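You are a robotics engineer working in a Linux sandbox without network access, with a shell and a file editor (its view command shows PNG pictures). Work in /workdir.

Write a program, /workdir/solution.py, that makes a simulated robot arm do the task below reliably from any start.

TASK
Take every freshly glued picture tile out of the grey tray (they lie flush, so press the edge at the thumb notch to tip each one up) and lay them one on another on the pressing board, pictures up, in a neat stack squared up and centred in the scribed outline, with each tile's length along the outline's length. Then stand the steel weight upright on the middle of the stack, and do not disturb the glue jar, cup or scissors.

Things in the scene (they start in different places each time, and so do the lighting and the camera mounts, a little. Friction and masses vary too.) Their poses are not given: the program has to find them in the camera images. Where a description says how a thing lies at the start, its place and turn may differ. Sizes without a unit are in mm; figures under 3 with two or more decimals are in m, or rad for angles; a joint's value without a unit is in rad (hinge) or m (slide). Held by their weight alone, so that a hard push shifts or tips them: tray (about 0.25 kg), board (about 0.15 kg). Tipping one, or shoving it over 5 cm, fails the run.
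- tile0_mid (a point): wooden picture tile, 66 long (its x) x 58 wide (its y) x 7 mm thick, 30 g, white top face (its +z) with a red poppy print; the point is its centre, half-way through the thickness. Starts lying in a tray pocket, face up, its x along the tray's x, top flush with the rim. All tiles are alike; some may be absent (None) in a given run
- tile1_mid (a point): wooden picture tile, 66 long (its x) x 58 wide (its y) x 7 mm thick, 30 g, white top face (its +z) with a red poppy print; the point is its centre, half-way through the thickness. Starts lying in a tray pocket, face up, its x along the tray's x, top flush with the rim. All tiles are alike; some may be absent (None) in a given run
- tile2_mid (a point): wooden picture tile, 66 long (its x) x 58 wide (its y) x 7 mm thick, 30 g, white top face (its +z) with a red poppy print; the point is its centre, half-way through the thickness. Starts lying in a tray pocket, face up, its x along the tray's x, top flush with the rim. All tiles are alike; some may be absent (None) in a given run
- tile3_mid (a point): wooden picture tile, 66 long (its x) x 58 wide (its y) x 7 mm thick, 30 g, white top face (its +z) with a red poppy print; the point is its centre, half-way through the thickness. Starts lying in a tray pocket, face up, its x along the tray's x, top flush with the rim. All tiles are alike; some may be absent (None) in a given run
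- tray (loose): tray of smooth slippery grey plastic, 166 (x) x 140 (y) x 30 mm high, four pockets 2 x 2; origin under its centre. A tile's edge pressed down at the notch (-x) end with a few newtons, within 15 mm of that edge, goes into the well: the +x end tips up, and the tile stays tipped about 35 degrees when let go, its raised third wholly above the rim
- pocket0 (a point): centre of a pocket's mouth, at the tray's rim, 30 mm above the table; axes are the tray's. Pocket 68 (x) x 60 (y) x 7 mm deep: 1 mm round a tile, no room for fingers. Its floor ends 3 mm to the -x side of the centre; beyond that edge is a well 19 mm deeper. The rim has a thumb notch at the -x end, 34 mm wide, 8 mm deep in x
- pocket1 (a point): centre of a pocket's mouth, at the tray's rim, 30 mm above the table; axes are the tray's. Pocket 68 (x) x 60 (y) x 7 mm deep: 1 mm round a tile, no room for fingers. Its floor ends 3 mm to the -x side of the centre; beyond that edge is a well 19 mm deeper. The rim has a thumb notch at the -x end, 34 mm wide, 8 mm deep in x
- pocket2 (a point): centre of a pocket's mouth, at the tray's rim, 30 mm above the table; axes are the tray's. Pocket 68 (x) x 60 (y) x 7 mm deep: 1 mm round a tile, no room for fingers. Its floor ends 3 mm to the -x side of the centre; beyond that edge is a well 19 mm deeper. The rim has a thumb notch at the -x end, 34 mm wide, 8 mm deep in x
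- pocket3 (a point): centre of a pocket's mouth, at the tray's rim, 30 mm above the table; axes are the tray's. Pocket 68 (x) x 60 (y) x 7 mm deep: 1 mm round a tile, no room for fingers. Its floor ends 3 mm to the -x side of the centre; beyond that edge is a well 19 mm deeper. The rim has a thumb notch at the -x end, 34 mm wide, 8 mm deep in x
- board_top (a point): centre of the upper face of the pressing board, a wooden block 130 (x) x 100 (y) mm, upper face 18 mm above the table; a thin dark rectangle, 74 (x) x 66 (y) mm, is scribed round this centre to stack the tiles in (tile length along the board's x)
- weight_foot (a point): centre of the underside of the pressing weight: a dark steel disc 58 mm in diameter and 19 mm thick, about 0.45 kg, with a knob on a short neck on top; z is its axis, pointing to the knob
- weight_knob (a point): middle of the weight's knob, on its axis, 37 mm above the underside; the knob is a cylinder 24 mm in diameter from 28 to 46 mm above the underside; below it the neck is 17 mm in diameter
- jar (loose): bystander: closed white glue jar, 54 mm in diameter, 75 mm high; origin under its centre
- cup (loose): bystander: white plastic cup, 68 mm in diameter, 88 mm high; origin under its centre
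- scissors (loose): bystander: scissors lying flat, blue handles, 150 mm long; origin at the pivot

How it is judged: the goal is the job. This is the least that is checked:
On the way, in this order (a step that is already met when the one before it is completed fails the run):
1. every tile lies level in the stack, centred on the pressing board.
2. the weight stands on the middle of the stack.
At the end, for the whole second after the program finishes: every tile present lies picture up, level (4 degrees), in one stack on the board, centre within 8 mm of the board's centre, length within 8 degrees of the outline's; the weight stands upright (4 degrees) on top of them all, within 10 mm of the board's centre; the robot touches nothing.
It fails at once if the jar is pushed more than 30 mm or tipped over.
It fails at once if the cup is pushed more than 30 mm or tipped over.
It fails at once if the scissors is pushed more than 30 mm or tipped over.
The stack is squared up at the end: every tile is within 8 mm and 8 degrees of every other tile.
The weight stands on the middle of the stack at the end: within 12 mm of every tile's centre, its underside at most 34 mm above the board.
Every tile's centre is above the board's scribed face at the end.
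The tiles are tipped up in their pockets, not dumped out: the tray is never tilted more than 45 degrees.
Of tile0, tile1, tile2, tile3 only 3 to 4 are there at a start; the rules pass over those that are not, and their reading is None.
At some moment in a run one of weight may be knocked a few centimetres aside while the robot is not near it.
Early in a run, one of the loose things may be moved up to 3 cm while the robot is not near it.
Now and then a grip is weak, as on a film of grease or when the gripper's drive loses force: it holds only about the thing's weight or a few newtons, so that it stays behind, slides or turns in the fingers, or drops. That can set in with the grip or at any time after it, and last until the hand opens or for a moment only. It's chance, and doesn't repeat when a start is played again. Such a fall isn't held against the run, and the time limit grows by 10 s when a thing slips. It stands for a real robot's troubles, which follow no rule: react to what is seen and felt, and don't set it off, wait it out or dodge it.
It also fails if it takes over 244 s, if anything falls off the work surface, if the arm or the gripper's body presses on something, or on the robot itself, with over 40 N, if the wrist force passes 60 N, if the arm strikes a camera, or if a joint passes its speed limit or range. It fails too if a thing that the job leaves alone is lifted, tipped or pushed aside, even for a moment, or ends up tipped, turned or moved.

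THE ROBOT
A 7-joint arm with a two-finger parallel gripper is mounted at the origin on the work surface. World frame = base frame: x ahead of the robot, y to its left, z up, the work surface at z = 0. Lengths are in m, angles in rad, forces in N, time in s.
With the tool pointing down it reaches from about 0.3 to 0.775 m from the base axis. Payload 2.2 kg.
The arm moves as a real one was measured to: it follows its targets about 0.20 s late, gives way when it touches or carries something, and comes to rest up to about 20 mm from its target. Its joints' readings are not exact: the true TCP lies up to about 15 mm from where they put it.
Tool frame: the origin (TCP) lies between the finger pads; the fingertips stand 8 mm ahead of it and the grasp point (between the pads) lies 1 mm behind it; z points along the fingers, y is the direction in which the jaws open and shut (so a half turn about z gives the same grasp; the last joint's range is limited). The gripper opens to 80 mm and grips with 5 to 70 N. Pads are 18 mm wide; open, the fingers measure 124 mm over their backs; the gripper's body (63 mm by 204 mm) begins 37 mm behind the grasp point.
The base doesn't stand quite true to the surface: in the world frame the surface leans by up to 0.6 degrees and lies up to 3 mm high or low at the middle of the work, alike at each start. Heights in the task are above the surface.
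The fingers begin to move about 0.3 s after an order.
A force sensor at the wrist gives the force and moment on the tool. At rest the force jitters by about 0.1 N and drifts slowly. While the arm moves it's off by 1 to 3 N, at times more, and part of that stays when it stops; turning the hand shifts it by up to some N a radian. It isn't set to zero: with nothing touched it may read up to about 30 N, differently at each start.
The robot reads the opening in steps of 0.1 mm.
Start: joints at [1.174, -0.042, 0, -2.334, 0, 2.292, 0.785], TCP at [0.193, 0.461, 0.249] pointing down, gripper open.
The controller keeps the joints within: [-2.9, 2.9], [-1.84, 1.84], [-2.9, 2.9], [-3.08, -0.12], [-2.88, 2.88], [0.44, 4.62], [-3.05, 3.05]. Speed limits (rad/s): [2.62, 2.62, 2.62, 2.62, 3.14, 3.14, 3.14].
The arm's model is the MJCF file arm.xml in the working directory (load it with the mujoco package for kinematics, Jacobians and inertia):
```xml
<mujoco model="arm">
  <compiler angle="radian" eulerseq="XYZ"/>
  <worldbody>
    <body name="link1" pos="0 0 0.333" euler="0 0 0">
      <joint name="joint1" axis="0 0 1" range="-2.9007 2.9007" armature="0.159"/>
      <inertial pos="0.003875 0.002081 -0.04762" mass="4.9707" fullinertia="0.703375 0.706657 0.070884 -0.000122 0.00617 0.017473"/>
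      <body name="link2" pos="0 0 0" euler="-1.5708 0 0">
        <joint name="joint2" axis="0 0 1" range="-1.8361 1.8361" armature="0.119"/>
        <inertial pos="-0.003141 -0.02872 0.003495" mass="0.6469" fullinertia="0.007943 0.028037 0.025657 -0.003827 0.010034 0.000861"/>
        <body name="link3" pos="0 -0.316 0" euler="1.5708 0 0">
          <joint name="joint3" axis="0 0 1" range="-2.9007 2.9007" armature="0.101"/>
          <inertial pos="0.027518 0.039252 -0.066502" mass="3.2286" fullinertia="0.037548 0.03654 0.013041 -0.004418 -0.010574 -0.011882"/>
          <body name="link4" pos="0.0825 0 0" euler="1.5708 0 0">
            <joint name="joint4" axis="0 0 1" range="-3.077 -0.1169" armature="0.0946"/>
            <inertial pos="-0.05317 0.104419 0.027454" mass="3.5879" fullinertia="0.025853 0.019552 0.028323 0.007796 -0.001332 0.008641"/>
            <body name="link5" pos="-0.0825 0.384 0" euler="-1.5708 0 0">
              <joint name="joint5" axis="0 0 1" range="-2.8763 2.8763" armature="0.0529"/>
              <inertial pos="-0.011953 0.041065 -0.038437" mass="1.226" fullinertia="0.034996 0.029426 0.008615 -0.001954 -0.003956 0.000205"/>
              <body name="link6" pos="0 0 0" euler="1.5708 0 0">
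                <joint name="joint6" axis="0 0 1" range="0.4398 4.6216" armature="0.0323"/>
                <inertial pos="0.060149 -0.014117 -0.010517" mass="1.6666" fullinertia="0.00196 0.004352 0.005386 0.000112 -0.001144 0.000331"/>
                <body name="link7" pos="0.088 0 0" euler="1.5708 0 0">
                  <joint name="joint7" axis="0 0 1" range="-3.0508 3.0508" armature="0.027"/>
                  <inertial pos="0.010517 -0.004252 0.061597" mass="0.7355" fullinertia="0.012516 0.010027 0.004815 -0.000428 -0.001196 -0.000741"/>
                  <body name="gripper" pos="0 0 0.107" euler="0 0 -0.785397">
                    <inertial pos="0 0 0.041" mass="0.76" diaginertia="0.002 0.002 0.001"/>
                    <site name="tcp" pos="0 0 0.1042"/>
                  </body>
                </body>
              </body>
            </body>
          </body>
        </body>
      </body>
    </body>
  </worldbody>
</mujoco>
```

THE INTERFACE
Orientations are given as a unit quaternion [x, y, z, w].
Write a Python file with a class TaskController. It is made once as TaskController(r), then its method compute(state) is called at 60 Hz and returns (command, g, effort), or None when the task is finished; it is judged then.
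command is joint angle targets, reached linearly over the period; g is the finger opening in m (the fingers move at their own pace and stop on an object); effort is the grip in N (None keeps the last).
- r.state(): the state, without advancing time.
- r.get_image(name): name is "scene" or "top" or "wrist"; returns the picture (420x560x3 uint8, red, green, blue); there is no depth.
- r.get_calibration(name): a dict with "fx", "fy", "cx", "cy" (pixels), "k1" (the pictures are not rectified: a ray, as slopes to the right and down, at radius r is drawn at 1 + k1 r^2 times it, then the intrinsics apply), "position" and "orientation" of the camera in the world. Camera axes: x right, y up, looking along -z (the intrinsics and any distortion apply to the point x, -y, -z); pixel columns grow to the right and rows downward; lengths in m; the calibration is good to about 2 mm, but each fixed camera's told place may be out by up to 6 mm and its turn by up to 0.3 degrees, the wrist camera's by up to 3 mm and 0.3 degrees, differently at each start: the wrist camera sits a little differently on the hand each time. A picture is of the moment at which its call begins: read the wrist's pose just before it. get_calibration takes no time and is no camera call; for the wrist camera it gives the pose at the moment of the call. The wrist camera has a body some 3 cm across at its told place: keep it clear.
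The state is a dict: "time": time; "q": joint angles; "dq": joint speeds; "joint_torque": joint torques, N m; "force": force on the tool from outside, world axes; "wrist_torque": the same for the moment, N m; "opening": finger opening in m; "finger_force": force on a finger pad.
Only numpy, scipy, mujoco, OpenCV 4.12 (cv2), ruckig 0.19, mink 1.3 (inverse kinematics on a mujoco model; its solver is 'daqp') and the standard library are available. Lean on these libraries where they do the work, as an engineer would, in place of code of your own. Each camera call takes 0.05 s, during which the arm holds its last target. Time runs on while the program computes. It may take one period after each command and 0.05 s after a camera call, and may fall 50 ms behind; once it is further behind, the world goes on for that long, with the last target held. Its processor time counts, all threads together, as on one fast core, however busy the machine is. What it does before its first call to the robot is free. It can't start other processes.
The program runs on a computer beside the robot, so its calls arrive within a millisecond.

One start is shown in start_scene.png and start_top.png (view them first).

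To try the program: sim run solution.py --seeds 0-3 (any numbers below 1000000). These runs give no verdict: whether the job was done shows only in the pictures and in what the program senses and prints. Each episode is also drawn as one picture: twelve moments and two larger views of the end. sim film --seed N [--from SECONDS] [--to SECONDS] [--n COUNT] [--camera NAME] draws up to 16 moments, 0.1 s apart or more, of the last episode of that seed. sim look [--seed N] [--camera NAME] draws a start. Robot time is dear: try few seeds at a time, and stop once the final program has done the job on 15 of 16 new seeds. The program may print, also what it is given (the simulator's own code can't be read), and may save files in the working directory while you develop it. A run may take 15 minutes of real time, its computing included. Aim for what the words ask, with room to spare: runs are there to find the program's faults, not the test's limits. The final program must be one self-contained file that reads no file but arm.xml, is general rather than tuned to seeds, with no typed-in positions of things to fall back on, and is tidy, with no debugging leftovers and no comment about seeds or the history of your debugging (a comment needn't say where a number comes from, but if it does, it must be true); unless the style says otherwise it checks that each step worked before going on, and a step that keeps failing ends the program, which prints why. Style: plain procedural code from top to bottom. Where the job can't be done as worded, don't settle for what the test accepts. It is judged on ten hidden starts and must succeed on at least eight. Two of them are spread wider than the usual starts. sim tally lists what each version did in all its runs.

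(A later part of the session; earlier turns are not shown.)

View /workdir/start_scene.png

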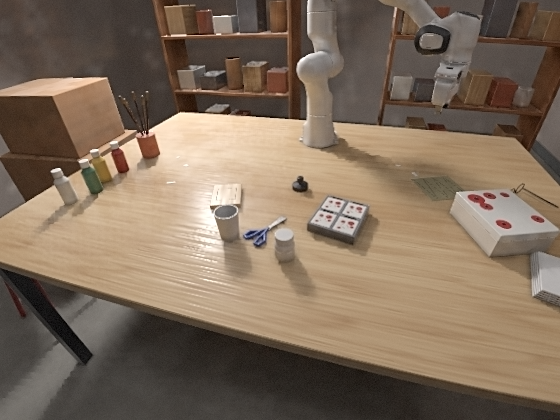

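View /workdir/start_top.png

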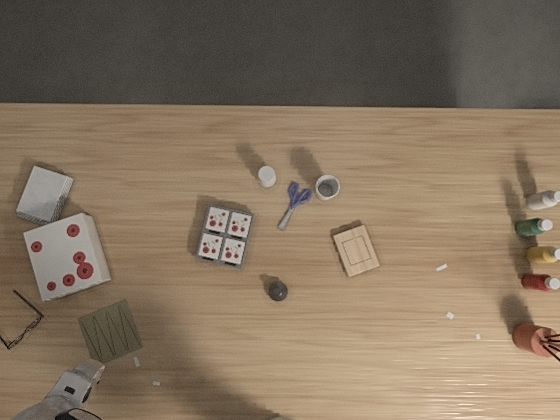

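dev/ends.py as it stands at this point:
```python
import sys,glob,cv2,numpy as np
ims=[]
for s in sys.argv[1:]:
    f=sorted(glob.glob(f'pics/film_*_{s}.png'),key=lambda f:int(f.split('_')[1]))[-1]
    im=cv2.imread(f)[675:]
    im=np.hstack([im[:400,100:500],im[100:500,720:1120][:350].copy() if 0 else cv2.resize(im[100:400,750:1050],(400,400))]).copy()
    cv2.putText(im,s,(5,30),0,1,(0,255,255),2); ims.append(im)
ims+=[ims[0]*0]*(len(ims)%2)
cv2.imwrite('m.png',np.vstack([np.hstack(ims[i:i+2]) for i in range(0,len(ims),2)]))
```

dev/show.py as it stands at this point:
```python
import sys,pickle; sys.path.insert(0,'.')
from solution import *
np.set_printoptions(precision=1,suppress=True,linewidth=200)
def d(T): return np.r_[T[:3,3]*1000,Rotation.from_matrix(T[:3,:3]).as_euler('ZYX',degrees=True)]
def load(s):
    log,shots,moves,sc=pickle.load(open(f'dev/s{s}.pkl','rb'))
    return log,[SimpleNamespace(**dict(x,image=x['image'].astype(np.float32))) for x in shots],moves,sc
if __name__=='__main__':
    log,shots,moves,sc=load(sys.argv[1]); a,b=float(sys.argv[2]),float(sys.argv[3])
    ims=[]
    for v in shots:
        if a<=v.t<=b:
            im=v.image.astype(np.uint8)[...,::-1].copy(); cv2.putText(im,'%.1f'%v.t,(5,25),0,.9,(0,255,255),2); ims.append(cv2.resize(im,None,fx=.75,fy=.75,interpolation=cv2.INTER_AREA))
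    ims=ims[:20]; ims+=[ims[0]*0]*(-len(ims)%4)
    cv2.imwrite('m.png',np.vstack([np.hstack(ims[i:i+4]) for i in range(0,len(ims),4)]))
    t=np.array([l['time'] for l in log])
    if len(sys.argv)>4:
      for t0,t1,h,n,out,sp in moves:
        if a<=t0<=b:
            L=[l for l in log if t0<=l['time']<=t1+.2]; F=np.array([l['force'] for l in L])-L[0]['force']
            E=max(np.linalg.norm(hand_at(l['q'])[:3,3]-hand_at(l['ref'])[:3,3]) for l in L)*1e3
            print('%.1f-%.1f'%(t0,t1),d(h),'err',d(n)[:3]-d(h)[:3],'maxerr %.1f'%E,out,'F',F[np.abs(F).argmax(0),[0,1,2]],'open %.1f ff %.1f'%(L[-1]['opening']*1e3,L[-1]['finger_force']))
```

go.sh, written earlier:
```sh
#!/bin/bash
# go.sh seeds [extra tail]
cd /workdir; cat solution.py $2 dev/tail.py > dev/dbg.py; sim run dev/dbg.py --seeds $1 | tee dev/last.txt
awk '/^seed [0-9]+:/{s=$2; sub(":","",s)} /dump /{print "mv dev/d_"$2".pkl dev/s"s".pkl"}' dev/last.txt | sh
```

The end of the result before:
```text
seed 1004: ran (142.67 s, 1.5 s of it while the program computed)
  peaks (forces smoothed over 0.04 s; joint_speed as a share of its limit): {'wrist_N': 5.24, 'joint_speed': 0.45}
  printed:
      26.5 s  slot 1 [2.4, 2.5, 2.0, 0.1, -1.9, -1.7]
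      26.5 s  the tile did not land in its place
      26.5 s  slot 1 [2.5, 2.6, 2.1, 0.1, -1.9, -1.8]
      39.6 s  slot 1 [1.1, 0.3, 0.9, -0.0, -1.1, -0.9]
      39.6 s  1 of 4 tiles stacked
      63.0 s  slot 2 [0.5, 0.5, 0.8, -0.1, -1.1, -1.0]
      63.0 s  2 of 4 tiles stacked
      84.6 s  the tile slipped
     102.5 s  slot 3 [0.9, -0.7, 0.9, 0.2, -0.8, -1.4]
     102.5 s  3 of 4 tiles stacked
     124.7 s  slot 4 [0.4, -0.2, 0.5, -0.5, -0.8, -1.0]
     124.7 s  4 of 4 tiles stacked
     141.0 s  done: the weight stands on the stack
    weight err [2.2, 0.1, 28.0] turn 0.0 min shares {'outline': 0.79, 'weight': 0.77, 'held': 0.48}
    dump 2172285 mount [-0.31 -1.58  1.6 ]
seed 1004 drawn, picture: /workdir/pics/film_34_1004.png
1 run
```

```bash
cd /workdir && sim run solution.py --seeds 1008-1011 | grep -v "tiles stacked"; sim tally | tail -1
```

```text
seed 1008: ran (104.53 s, 0.92 s of it while the program computed)
  peaks (forces smoothed over 0.04 s; joint_speed as a share of its limit): {'wrist_N': 7.57, 'joint_speed': 0.63}
  printed:
      28.0 s  the tile did not land in its place
     103.2 s  done: the weight stands on the stack
seed 1009: ran (99.0 s, 1.38 s of it while the program computed)
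  peaks (forces smoothed over 0.04 s; joint_speed as a share of its limit): {'wrist_N': 6.5, 'joint_speed': 0.45}
  printed:
      43.0 s  the tile slipped
      97.7 s  done: the weight stands on the stack
seed 1010: ran (110.54 s, 1.27 s of it while the program computed)
  peaks (forces smoothed over 0.04 s; joint_speed as a share of its limit): {'wrist_N': 6.42, 'joint_speed': 0.46}
  printed:
     109.2 s  done: the weight stands on the stack
seed 1011: ran (92.79 s, 0.84 s of it while the program computed)
  peaks (forces smoothed over 0.04 s; joint_speed as a share of its limit): {'wrist_N': 4.95, 'joint_speed': 0.45}
  printed:
      91.4 s  done: the weight stands on the stack
seed 1008 drawn, picture: /workdir/pics/film_38_1008.png
seed 1009 drawn, picture: /workdir/pics/film_38_1009.png
seed 1010 drawn, picture: /workdir/pics/film_38_1010.png
seed 1011 drawn, picture: /workdir/pics/film_38_1011.png
4 run
version 13, solution.py as it stands: 4 runs, on seeds 1008-1011; peak wrist force 8 N, highest fall 0 mm, largest shift of a thing to be left alone 3 mm
```

```bash
cd /workdir && sim run solution.py --seeds 1012-1015; sim tally | tail -1; python dev/ends.py 1008 1009 1010 1011 1012 1013 1014 1015
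```

View /workdir/m.png

```text
seed 1012: ran (113.16 s, 1.01 s of it while the program computed)
  peaks (forces smoothed over 0.04 s; joint_speed as a share of its limit): {'wrist_N': 5.65, 'joint_speed': 0.52}
  printed:
      28.9 s  1 of 4 tiles stacked
      51.2 s  2 of 4 tiles stacked
      74.0 s  3 of 4 tiles stacked
      95.8 s  4 of 4 tiles stacked
     111.8 s  done: the weight stands on the stack
seed 1013: ran (88.98 s, 0.93 s of it while the program computed)
  peaks (forces smoothed over 0.04 s; joint_speed as a share of its limit): {'wrist_N': 5.95, 'joint_speed': 0.45}
  printed:
      27.7 s  1 of 3 tiles stacked
      50.1 s  2 of 3 tiles stacked
      70.9 s  3 of 3 tiles stacked
      87.6 s  done: the weight stands on the stack
seed 1014: ran (127.58 s, 1.78 s of it while the program computed)
  peaks (forces smoothed over 0.04 s; joint_speed as a share of its limit): {'wrist_N': 5.28, 'joint_speed': 0.45}
  printed:
      26.5 s  1 of 4 tiles stacked
      41.3 s  the tile slipped
      58.4 s  2 of 4 tiles stacked
      72.8 s  the tile slipped
      89.3 s  3 of 4 tiles stacked
     110.2 s  4 of 4 tiles stacked
     126.2 s  done: the weight stands on the stack
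seed 1015: ran (92.37 s, 0.87 s of it while the program computed)
  peaks (forces smoothed over 0.04 s; joint_speed as a share of its limit): {'wrist_N': 5.45, 'joint_speed': 0.63}
  printed:
      28.2 s  1 of 3 tiles stacked
      51.7 s  2 of 3 tiles stacked
      74.2 s  3 of 3 tiles stacked
      91.0 s  done: the weight stands on the stack
seed 1012 drawn, picture: /workdir/pics/film_42_1012.png
seed 1013 drawn, picture: /workdir/pics/film_42_1013.png
seed 1014 drawn, picture: /workdir/pics/film_42_1014.png
seed 1015 drawn, picture: /workdir/pics/film_42_1015.png
4 run
version 13, solution.py as it stands: 8 runs, on seeds 1008-1015; peak wrist force 8 N, highest fall 1 mm, largest shift of a thing to be left alone 3 mm
```

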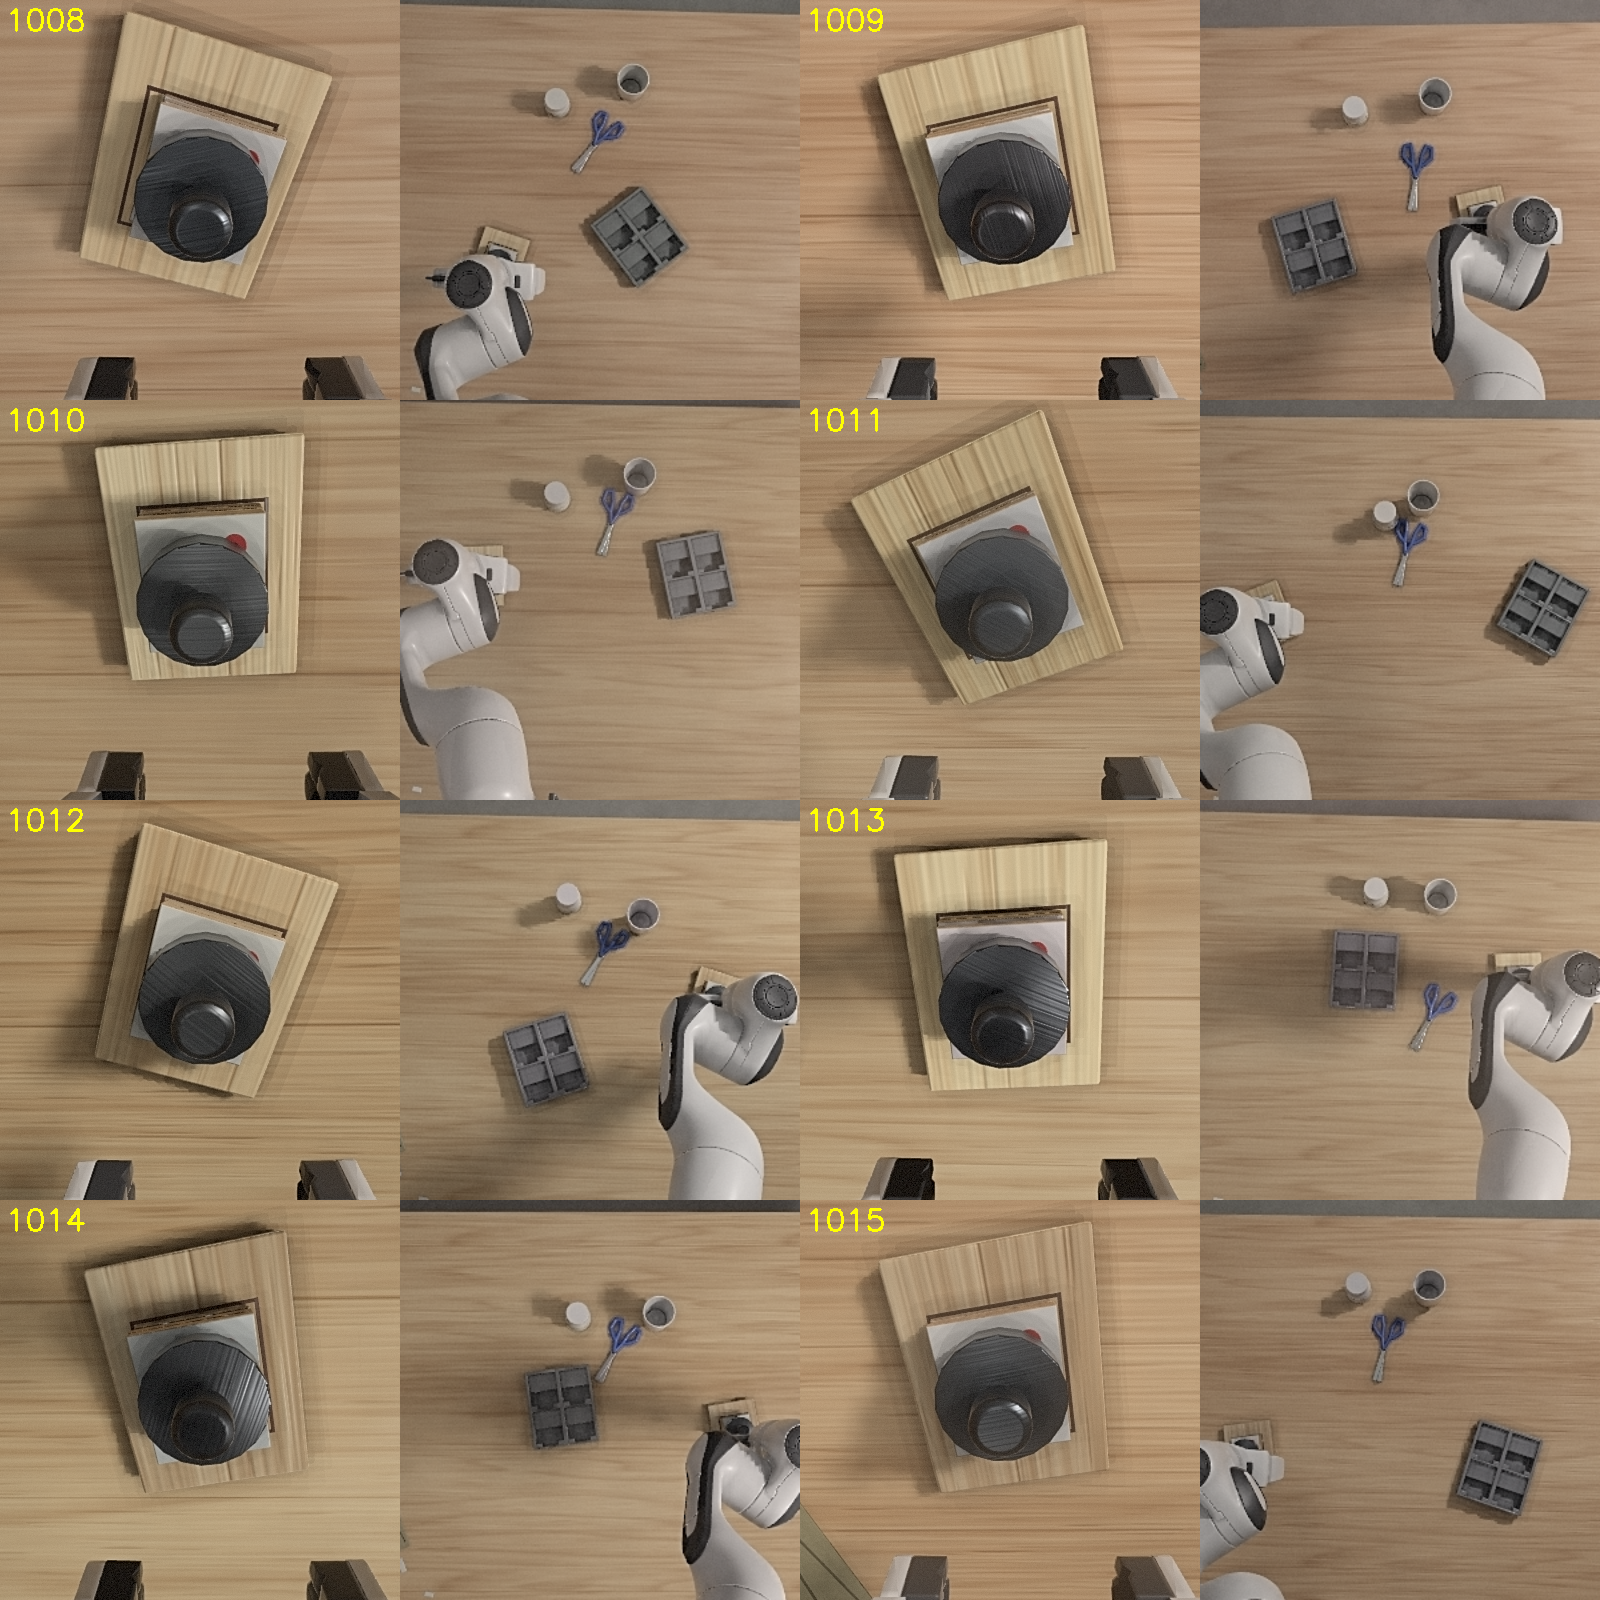

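```bash
cd /workdir && dev/go.sh 1008 | grep -v "last look"; python - <<'E'
import sys; sys.path.insert(0,'dev')
from show import *
log,shots,moves,sc=load(1008)
for n in sc['notes']:
    if n[1]=='outline': print(n)
import subprocess
ims=[]
for v in shots:
    if v.name=='wrist' and apart(v.hand,sc['board'])<0.08:
        im=v.image.astype(np.uint8)[...,::-1].copy(); cv2.putText(im,'%.1f'%v.t,(5,25),0,.9,(0,255,255),2)
        for p in project(v,apply(sc['board'],rectangle_edges(OUTLINE_HALF)[0])): cv2.circle(im,tuple(np.round(p).astype(int)),1,(0,255,0),-1)
        ims.append(cv2.resize(im,None,fx=.75,fy=.75,interpolation=cv2.INTER_AREA))
ims=ims[:20]; ims+=[ims[0]*0]*(-len(ims)%4)
cv2.imwrite('m.png',np.vstack([np.hstack(ims[i:i+4]) for i in range(0,len(ims),4)]))
E
```

View /workdir/m.png

```text
seed 1008: ran (105.07 s, 1.16 s of it while the program computed)
  peaks (forces smoothed over 0.04 s; joint_speed as a share of its limit): {'wrist_N': 7.43, 'joint_speed': 0.63}
  printed:
      28.0 s  slot 1 [2.5, 2.5, 2.3, 0.1, -2.0, -0.8]
      28.0 s  the tile did not land in its place
      28.0 s  slot 1 [2.5, 2.5, 2.4, 0.1, -2.1, -0.6]
      40.8 s  slot 1 [0.1, 0.2, 0.7, 0.4, -1.6, -0.2]
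      40.8 s  1 of 3 tiles stacked
      63.7 s  slot 2 [0.4, 0.3, 0.9, 0.1, -1.7, -0.4]
      63.7 s  2 of 3 tiles stacked
      87.8 s  slot 3 [0.6, 1.2, 1.2, 0.1, -1.5, -0.4]
      87.8 s  3 of 3 tiles stacked
     103.5 s  done: the weight stands on the stack
    weight err [1.1, -0.1, 21.0] turn 0.0 min shares {'outline': 0.71, 'weight': 0.65, 'held': 0.79}
    dump 2175266 mount [0.87 0.43 1.64]
seed 1008 drawn, picture: /workdir/pics/film_43_1008.png
1 run
(2.5667, 'outline', [433.5, 187.2, 18.4, -20.8, -0.0, -0.0], [-0.1, -0.1, 0.4, 1.2, -0.0, -0.0], np.float64(1.0))
(22.2917, 'outline', [432.9, 190.8, 18.6, -20.6, -0.0, -0.0], [-1.9, 3.1, 0.2, 0.2, -0.0, -0.0], np.float64(1.0))
(27.975, 'outline', [432.9, 190.8, 18.6, -20.6, -0.0, -0.0], [0.0, 0.1, 0.0, 0.0, -0.0, -0.0], np.float64(1.0))
(27.975, 'outline', [432.9, 190.9, 18.6, -20.6, -0.0, -0.0], [-0.0, 0.0, -0.0, -0.0, 0.0, -0.0], np.float64(1.0))
(35.2917, 'outline', [433.0, 190.8, 19.0, -20.7, -0.0, -0.0], [0.1, -0.0, 0.4, -0.1, -0.0, -0.0], np.float64(0.77))
(35.2917, 'outline', [432.9, 190.8, 18.6, -20.6, -0.0, -0.0], [0.0, -0.0, 0.0, -0.0, 0.0, -0.0], np.float64(0.93))
(40.775, 'outline', [432.9, 190.8, 18.6, -20.7, -0.0, -0.0], [-0.0, -0.0, -0.0, -0.0, 0.0, -0.0], np.float64(1.0))
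(58.1083, 'outline', [432.2, 191.6, 18.6, -16.1, -0.0, -0.0], [-0.9, 0.5, 0.0, 4.5, 0.0, 0.0], np.float64(0.71))
(58.1083, 'outline', [433.8, 197.0, 18.6, -16.0, -0.0, -0.0], [-0.8, 2.8, -0.0, 1.9, -0.0, -0.0], np.float64(1.0))
(63.6917, 'outline', [433.9, 197.2, 18.6, -16.0, -0.0, -0.0], [0.1, 0.2, -0.0, 0.0, -0.0, 0.0], np.float64(1.0))
(82.275, 'outline', [433.9, 197.2, 18.6, -16.0, -0.0, 0.0], [0.0, -0.0, 0.0, 0.0, -0.0, 0.0], np.float64(1.0))
(87.825, 'outline', [433.9, 197.1, 18.6, -16.0, -0.0, 0.0], [-0.0, -0.0, 0.0, -0.0, -0.0, 0.0], np.float64(1.0))
```

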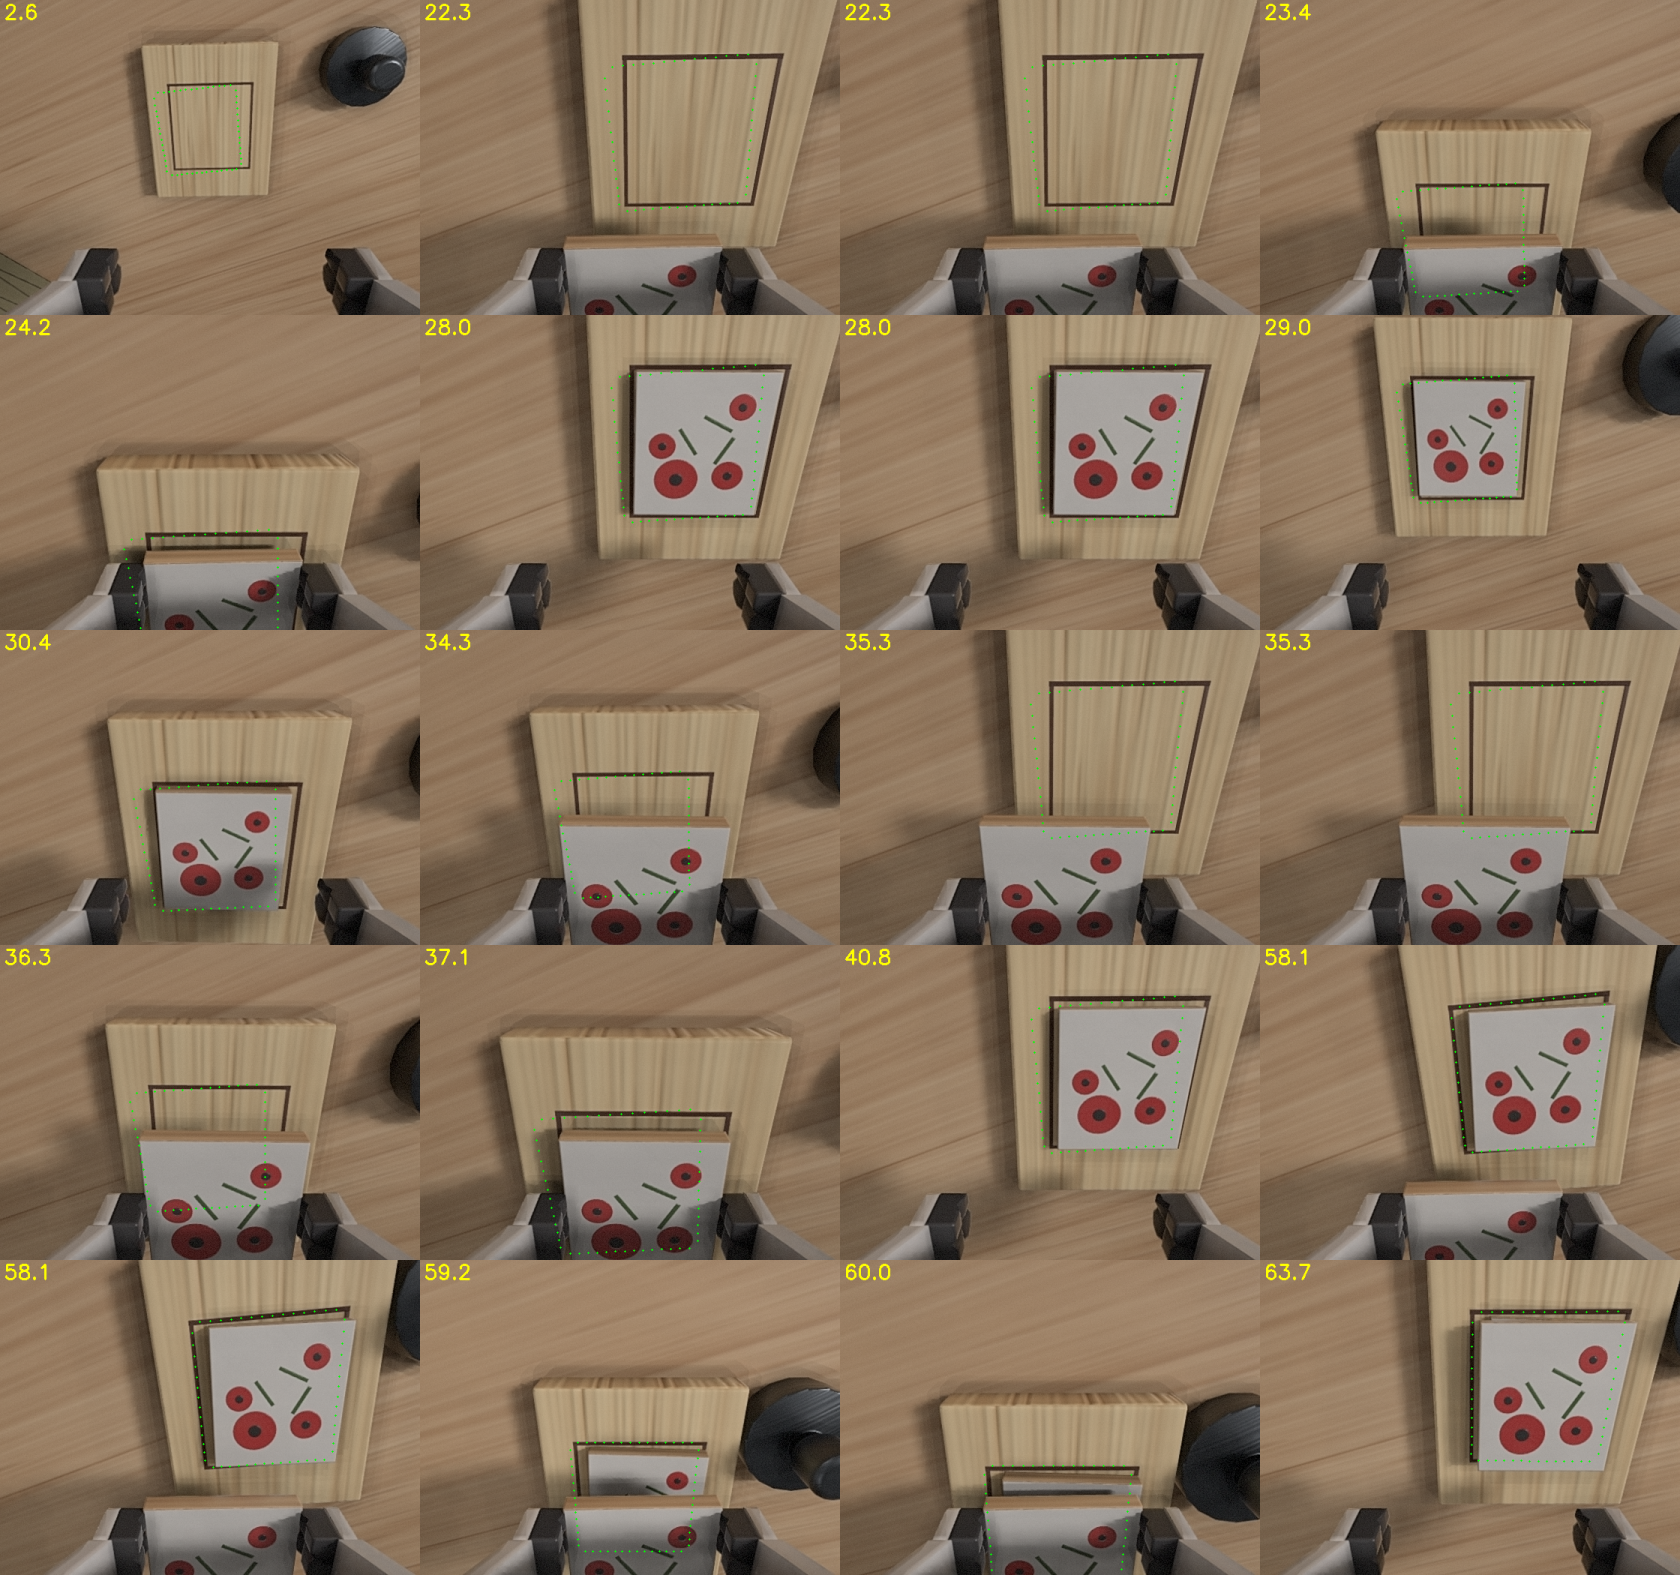

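```bash
cd /workdir && python dev/show.py 1008 58 106 m | cut -c1-160; python - <<'E'
import sys; sys.path.insert(0,'dev')
from show import *
log,shots,moves,sc=load(1008)
ims=[]
for v in shots:
    if v.name=='wrist' and apart(v.hand,sc['board'])<0.12 and v.t>58:
        for t in find_tiles(v):
            if apart(t,sc['board'])<.03: print(v.t,d(relative(sc['board'],t)))
        if v.t<63: continue
        im=v.image.astype(np.uint8)[...,::-1].copy(); cv2.putText(im,'%.1f'%v.t,(5,25),0,.9,(0,255,255),2)
        for p in project(v,apply(sc['board'],rectangle_edges(OUTLINE_HALF)[0])): cv2.circle(im,tuple(np.round(p).astype(int)),1,(0,255,0),-1)
        ims.append(im)
ims=ims[:12]; ims+=[ims[0]*0]*(-len(ims)%3)
cv2.imwrite('m.png',np.vstack([np.hstack(ims[i:i+3]) for i in range(0,len(ims),3)]))
E
```

View /workdir/m.png

```text
58.1-58.1 [407.2 230.4  57.6 -20.7  -0.   -0. ] err [-0.7  1.1 -0.2] maxerr 1.3 False F [-0.2  0.2  0.4] open 57.5 ff 30.0
58.1-59.2 [454.1 190.2  57.7 -16.1   0.    0. ] err [ 0.5 -1.1 -0.1] maxerr 1.3 False F [ 1.2  1.3 -0.8] open 57.5 ff 30.0
59.2-60.0 [454.1 190.2  36.4 -16.1  -3.2  -0.1] err [-0.1  0.3 -0.2] maxerr 1.4 False F [-0.5  0.9  1.5] open 57.5 ff 30.0
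60.0-61.0 [454.  190.2  26.3 -16.2  -3.1  -0.2] err [ 0.3 -0.3  3.2] maxerr 1.1 touch True F [-1.  -1.2  3. ] open 57.5 ff 30.0
61.0-61.4 [454.3 189.9  30.7 -16.2  -3.2  -0.2] err [0.2 0.2 0.1] maxerr 0.8 False F [ 1.   0.9 -2.8] open 57.5 ff 30.0
61.9-62.7 [454.1 190.2  57.7 -16.1   0.    0. ] err [ 0.3 -0.4  0.6] maxerr 1.3 False F [-0.6 -0.7 -1.2] open 72.1 ff 0.0
62.7-63.7 [404.9 234.4  57.6 -16.   -0.   -0. ] err [-0.9  0.9  0.1] maxerr 1.7 False F [ 1.6 -1.4  0.7] open 72.1 ff 0.0
63.7-65.7 [ 476.4 -125.7  181.4   39.    -5.7   -0. ] err [-0.3 -1.2  0.1] maxerr 2.0 False F [1.7 2.6 1.3] open 72.1 ff 0.0
65.7-67.6 [ 442.5 -199.8   82.2   38.9  -20.     0. ] err [-0.3  1.3 -0.2] maxerr 4.9 False F [ 1.2 -2.1 -1.5] open 0.5 ff 0.0
67.6-68.7 [ 460.7 -173.    41.9   39.   -20.     0. ] err [ 0.5  0.2 -0.5] maxerr 1.2 False F [-0.7  0.8 -1. ] open 0.5 ff 0.0
68.7-70.1 [ 460.7 -173.    15.9   39.   -20.     0. ] err [ 0.6 -0.1  3.7] maxerr 0.7 touch True F [-1.7  1.3  5.7] open 0.5 ff 1.6
70.2-71.1 [ 457.6 -175.5   46.9   39.   -20.     0. ] err [-0.2 -0.1  0.6] maxerr 1.7 False F [ 1.5 -1.  -4.6] open 0.5 ff 0.0
71.1-72.4 [ 427.3 -207.3   63.7   39.   -35.     0. ] err [-0.7 -0.5  0.6] maxerr 1.9 False F [-0.8  1.5  0.9] open 74.0 ff 0.0
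72.4-73.5 [ 429.4 -205.6  125.7   39.   -23.5    0. ] err [-0.4  0.9  0.6] maxerr 1.4 False F [-1.  -1.4  1.7] open 74.0 ff 0.0
73.5-74.7 [ 483.5 -155.3   52.4   40.2  -34.    -1.7] err [ 0.4  0.5 -1.6] maxerr 3.5 False F [-0.9  1.1  1.4] open 74.0 ff 0.0
75.1-76.2 [ 490.7 -150.    39.1   40.2  -34.    -1.7] err [ 0.1  0.1 -0.3] maxerr 1.5 touch False F [ 0.6  0.5 -0.5] open 74.0 ff 0.0
76.8-77.8 [ 495.7 -145.8   75.1   40.2  -34.    -1.7] err [-0.2 -0.1  0.5] maxerr 1.1 False F [-0.8 -0.6 -1.6] open 57.4 ff 30.0
77.8-79.6 [ 495.5 -145.9   61.    40.2    0.     0. ] err [0.  1.  0.6] maxerr 2.9 False F [-0.8 -0.7 -1. ] open 57.4 ff 30.0
79.6-80.3 [ 480.  -145.9   61.    40.2    0.     0. ] err [-0.1 -0.6 -0.1] maxerr 1.3 False F [1.1 0.7 0.5] open 57.4 ff 30.0
80.3-82.3 [405.  234.6  57.6 -16.   -0.   -0. ] err [-0.5  1.1 -0.3] maxerr 2.1 False F [ 1.2 -2.2  1.3] open 57.4 ff 30.0
82.3-82.3 [405.  234.6  57.6 -16.   -0.   -0. ] err [-0.5  1.1 -0.3] maxerr 1.3 False F [ 0.2 -0.2  0.3] open 57.4 ff 30.0
82.3-83.4 [453.6 190.5  57.7 -16.    0.    0. ] err [ 0.5 -1.1 -0.1] maxerr 1.3 False F [0.9 1.3 0.7] open 57.4 ff 30.0
83.4-84.1 [453.6 190.5  44.3 -16.   -1.6  -0.1] err [-0.1  0.3 -0.1] maxerr 1.4 False F [ 0.5 -0.6  0.7] open 57.4 ff 30.0
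84.1-85.2 [453.6 190.5  34.3 -16.1  -1.5  -0.1] err [ 0.6 -0.3  2. ] maxerr 1.5 touch True F [-1.1  0.5  3.7] open 57.4 ff 30.0
85.2-85.6 [454.2 190.3  37.5 -16.1  -1.6  -0.2] err [ 0.3  0.3 -0. ] maxerr 0.6 False F [ 0.7  0.6 -2.2] open 57.4 ff 30.0
86.1-86.8 [453.6 190.5  57.7 -16.    0.    0. ] err [ 0.1 -0.4  0.4] maxerr 0.9 False F [-0.6  0.6  0.9] open 72.1 ff 0.0
86.8-87.8 [405.1 234.5  57.6 -16.   -0.    0. ] err [-0.7  0.6  0.2] maxerr 1.9 False F [-1.4 -1.1  0.7] open 72.1 ff 0.0
87.8-89.8 [ 475.  -124.9  181.4   39.    -5.7    0. ] err [-0.3 -1.2  0.1] maxerr 2.3 False F [-1.3  1.5  1.7] open 72.1 ff 0.0
89.8-91.0 [ 503.9 -101.5  182.    39.     8.6    0. ] err [0.5 0.7 0.2] maxerr 1.3 False F [-1.3 -1.1 -0.8] open 72.1 ff 0.0
91.0-92.4 [441.2  64.3 198.4   0.    0.    0. ] err [-1.5  0.2  0.4] maxerr 2.0 False F [ 1.3 -1.9  1.3] open 72.1 ff 0.0
92.4-93.6 [422.4  96.7 102.7   0.    0.    0. ] err [ 0.1  0.4 -0.6] maxerr 1.6 False F [-0.8  1.  -1.4] open 72.1 ff 0.0
94.3-95.2 [444.2 107.3  56.6   0.    0.   -0. ] err [ 0.2  0.3 -1. ] maxerr 1.9 False F [0.9 0.7 1.2] open 48.0 ff 0.0
95.2-96.7 [444.2 107.3  30.6   0.    0.   -0. ] err [ 0.1  0.1 -0.2] maxerr 1.0 touch False F [0.8 0.5 0.7] open 48.0 ff 0.0
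97.4-98.4 [444.2 107.3  84.4   0.    0.    0. ] err [-0.2  0.   0.5] maxerr 4.6 False F [ 0.7 -1.  -4.5] open 23.0 ff 60.0
98.4-99.5 [433.9 197.1  84.4   0.    0.    0. ] err [-0.4  1.  -0.3] maxerr 2.6 False F [-0.9  1.5 -0.8] open 23.0 ff 60.0
99.5-99.5 [433.9 197.1  84.4   0.    0.    0. ] err [-0.4  1.  -0.3] maxerr 1.2 False F [-0.2 -0.2  0.2] open 23.0 ff 60.0
99.5-101.2 [433.9 197.1  61.4   0.    0.    0. ] err [0.9 0.2 8.1] maxerr 1.9 touch True F [-1.8 -0.8  7.4] open 23.0 ff 60.0
101.8-102.6 [435.4 197.7 100.6  -0.   -0.2   0.1] err [-0.2 -0.1  0.2] maxerr 1.6 False F [-0.7  0.4 -1.6] open 48.0 ff 0.0
102.6-103.5 [408.9 191.5 131.1   0.    0.    0. ] err [-0.3 -0.1  0.6] maxerr 1.7 False F [ 0.8 -0.5  1.2] open 48.0 ff 0.0
58.1083 [ 0.6 -2.9  7.9 -1.8 -1.6 -0.2]
58.1083 [ 0.7 -2.9  7.9 -1.8 -1.6 -0.1]
63.6917 [ 0.4  0.3 14.9  0.1 -1.7 -0.4]
82.275 [ 0.5  0.4 15.   0.1 -1.7 -0.4]
82.275 [ 0.5  0.4 15.1  0.1 -1.7 -0.3]
87.825 [ 0.6  1.2 22.2  0.1 -1.5 -0.4]
93.625 [-0.8 -3.1 22.  -0.  -1.3 -0.6]
```

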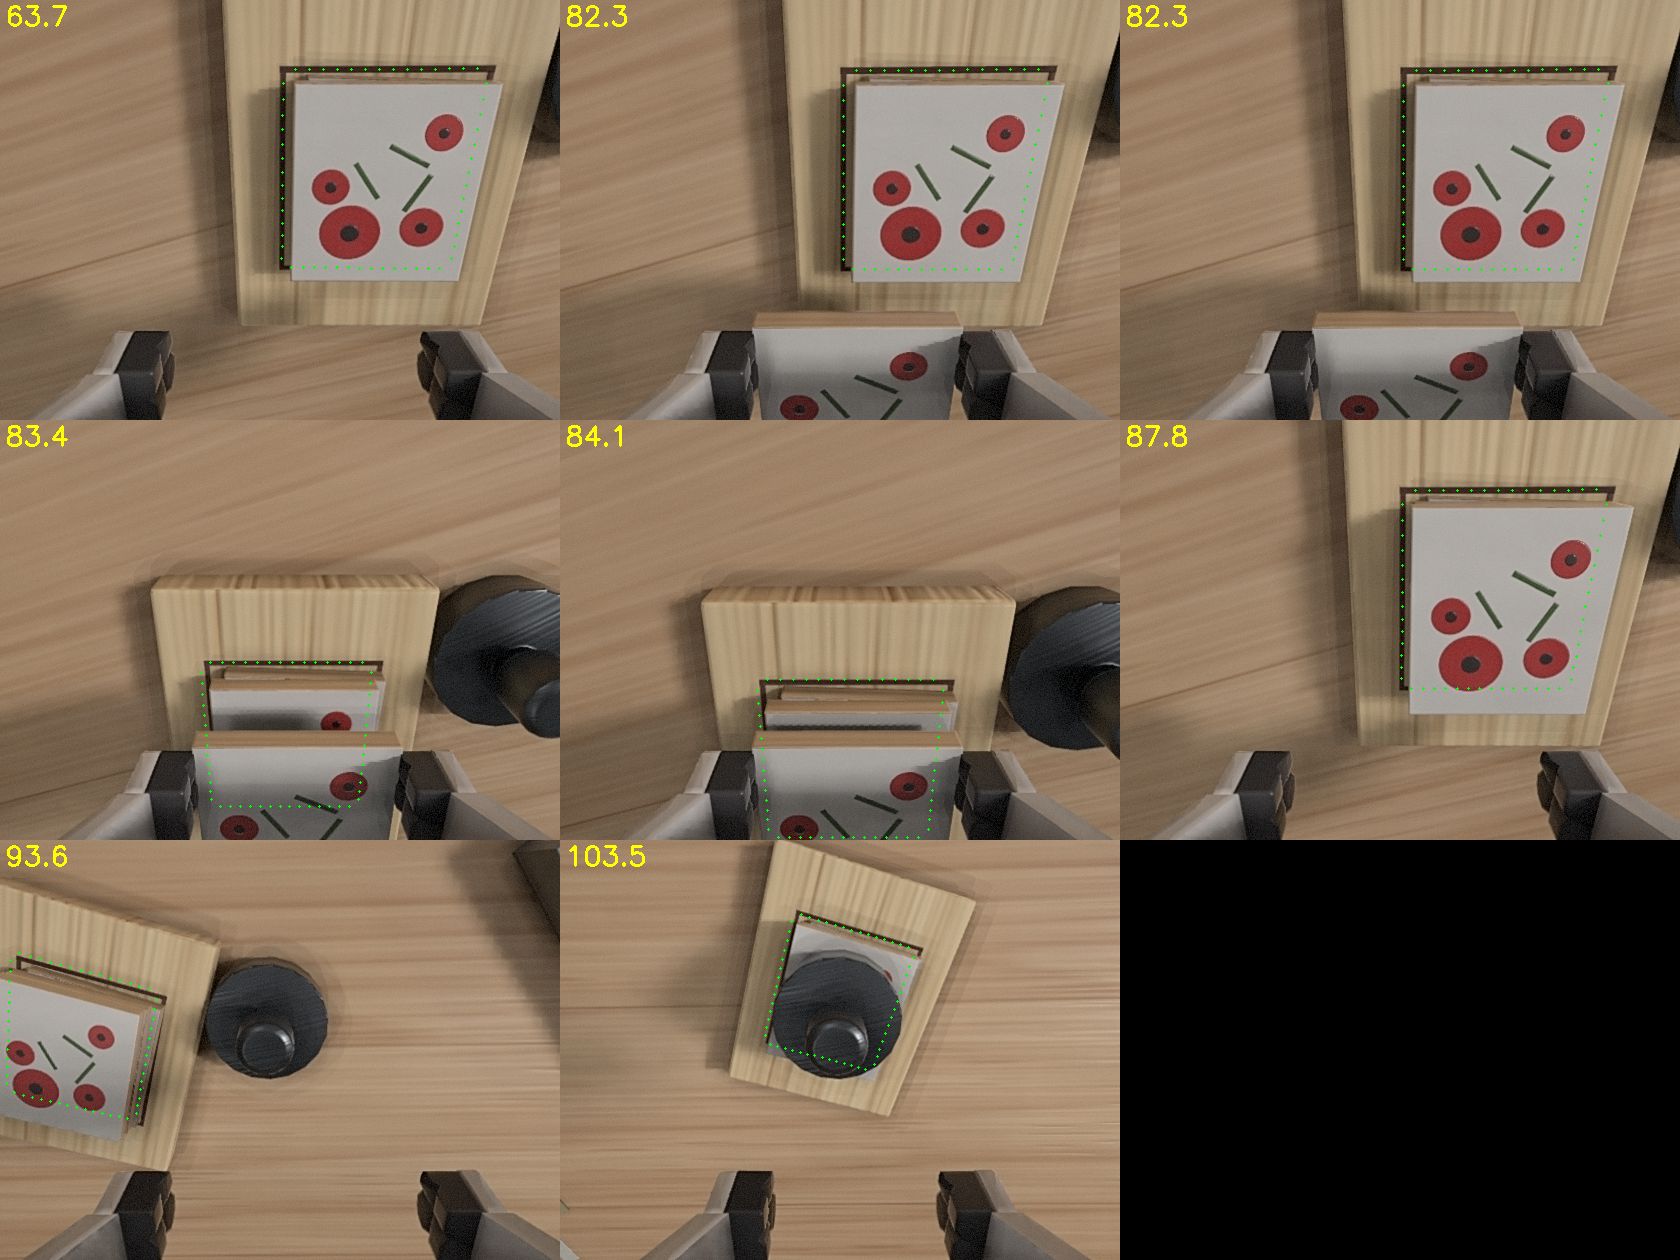

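View /workdir/pics/film_38_1008.png

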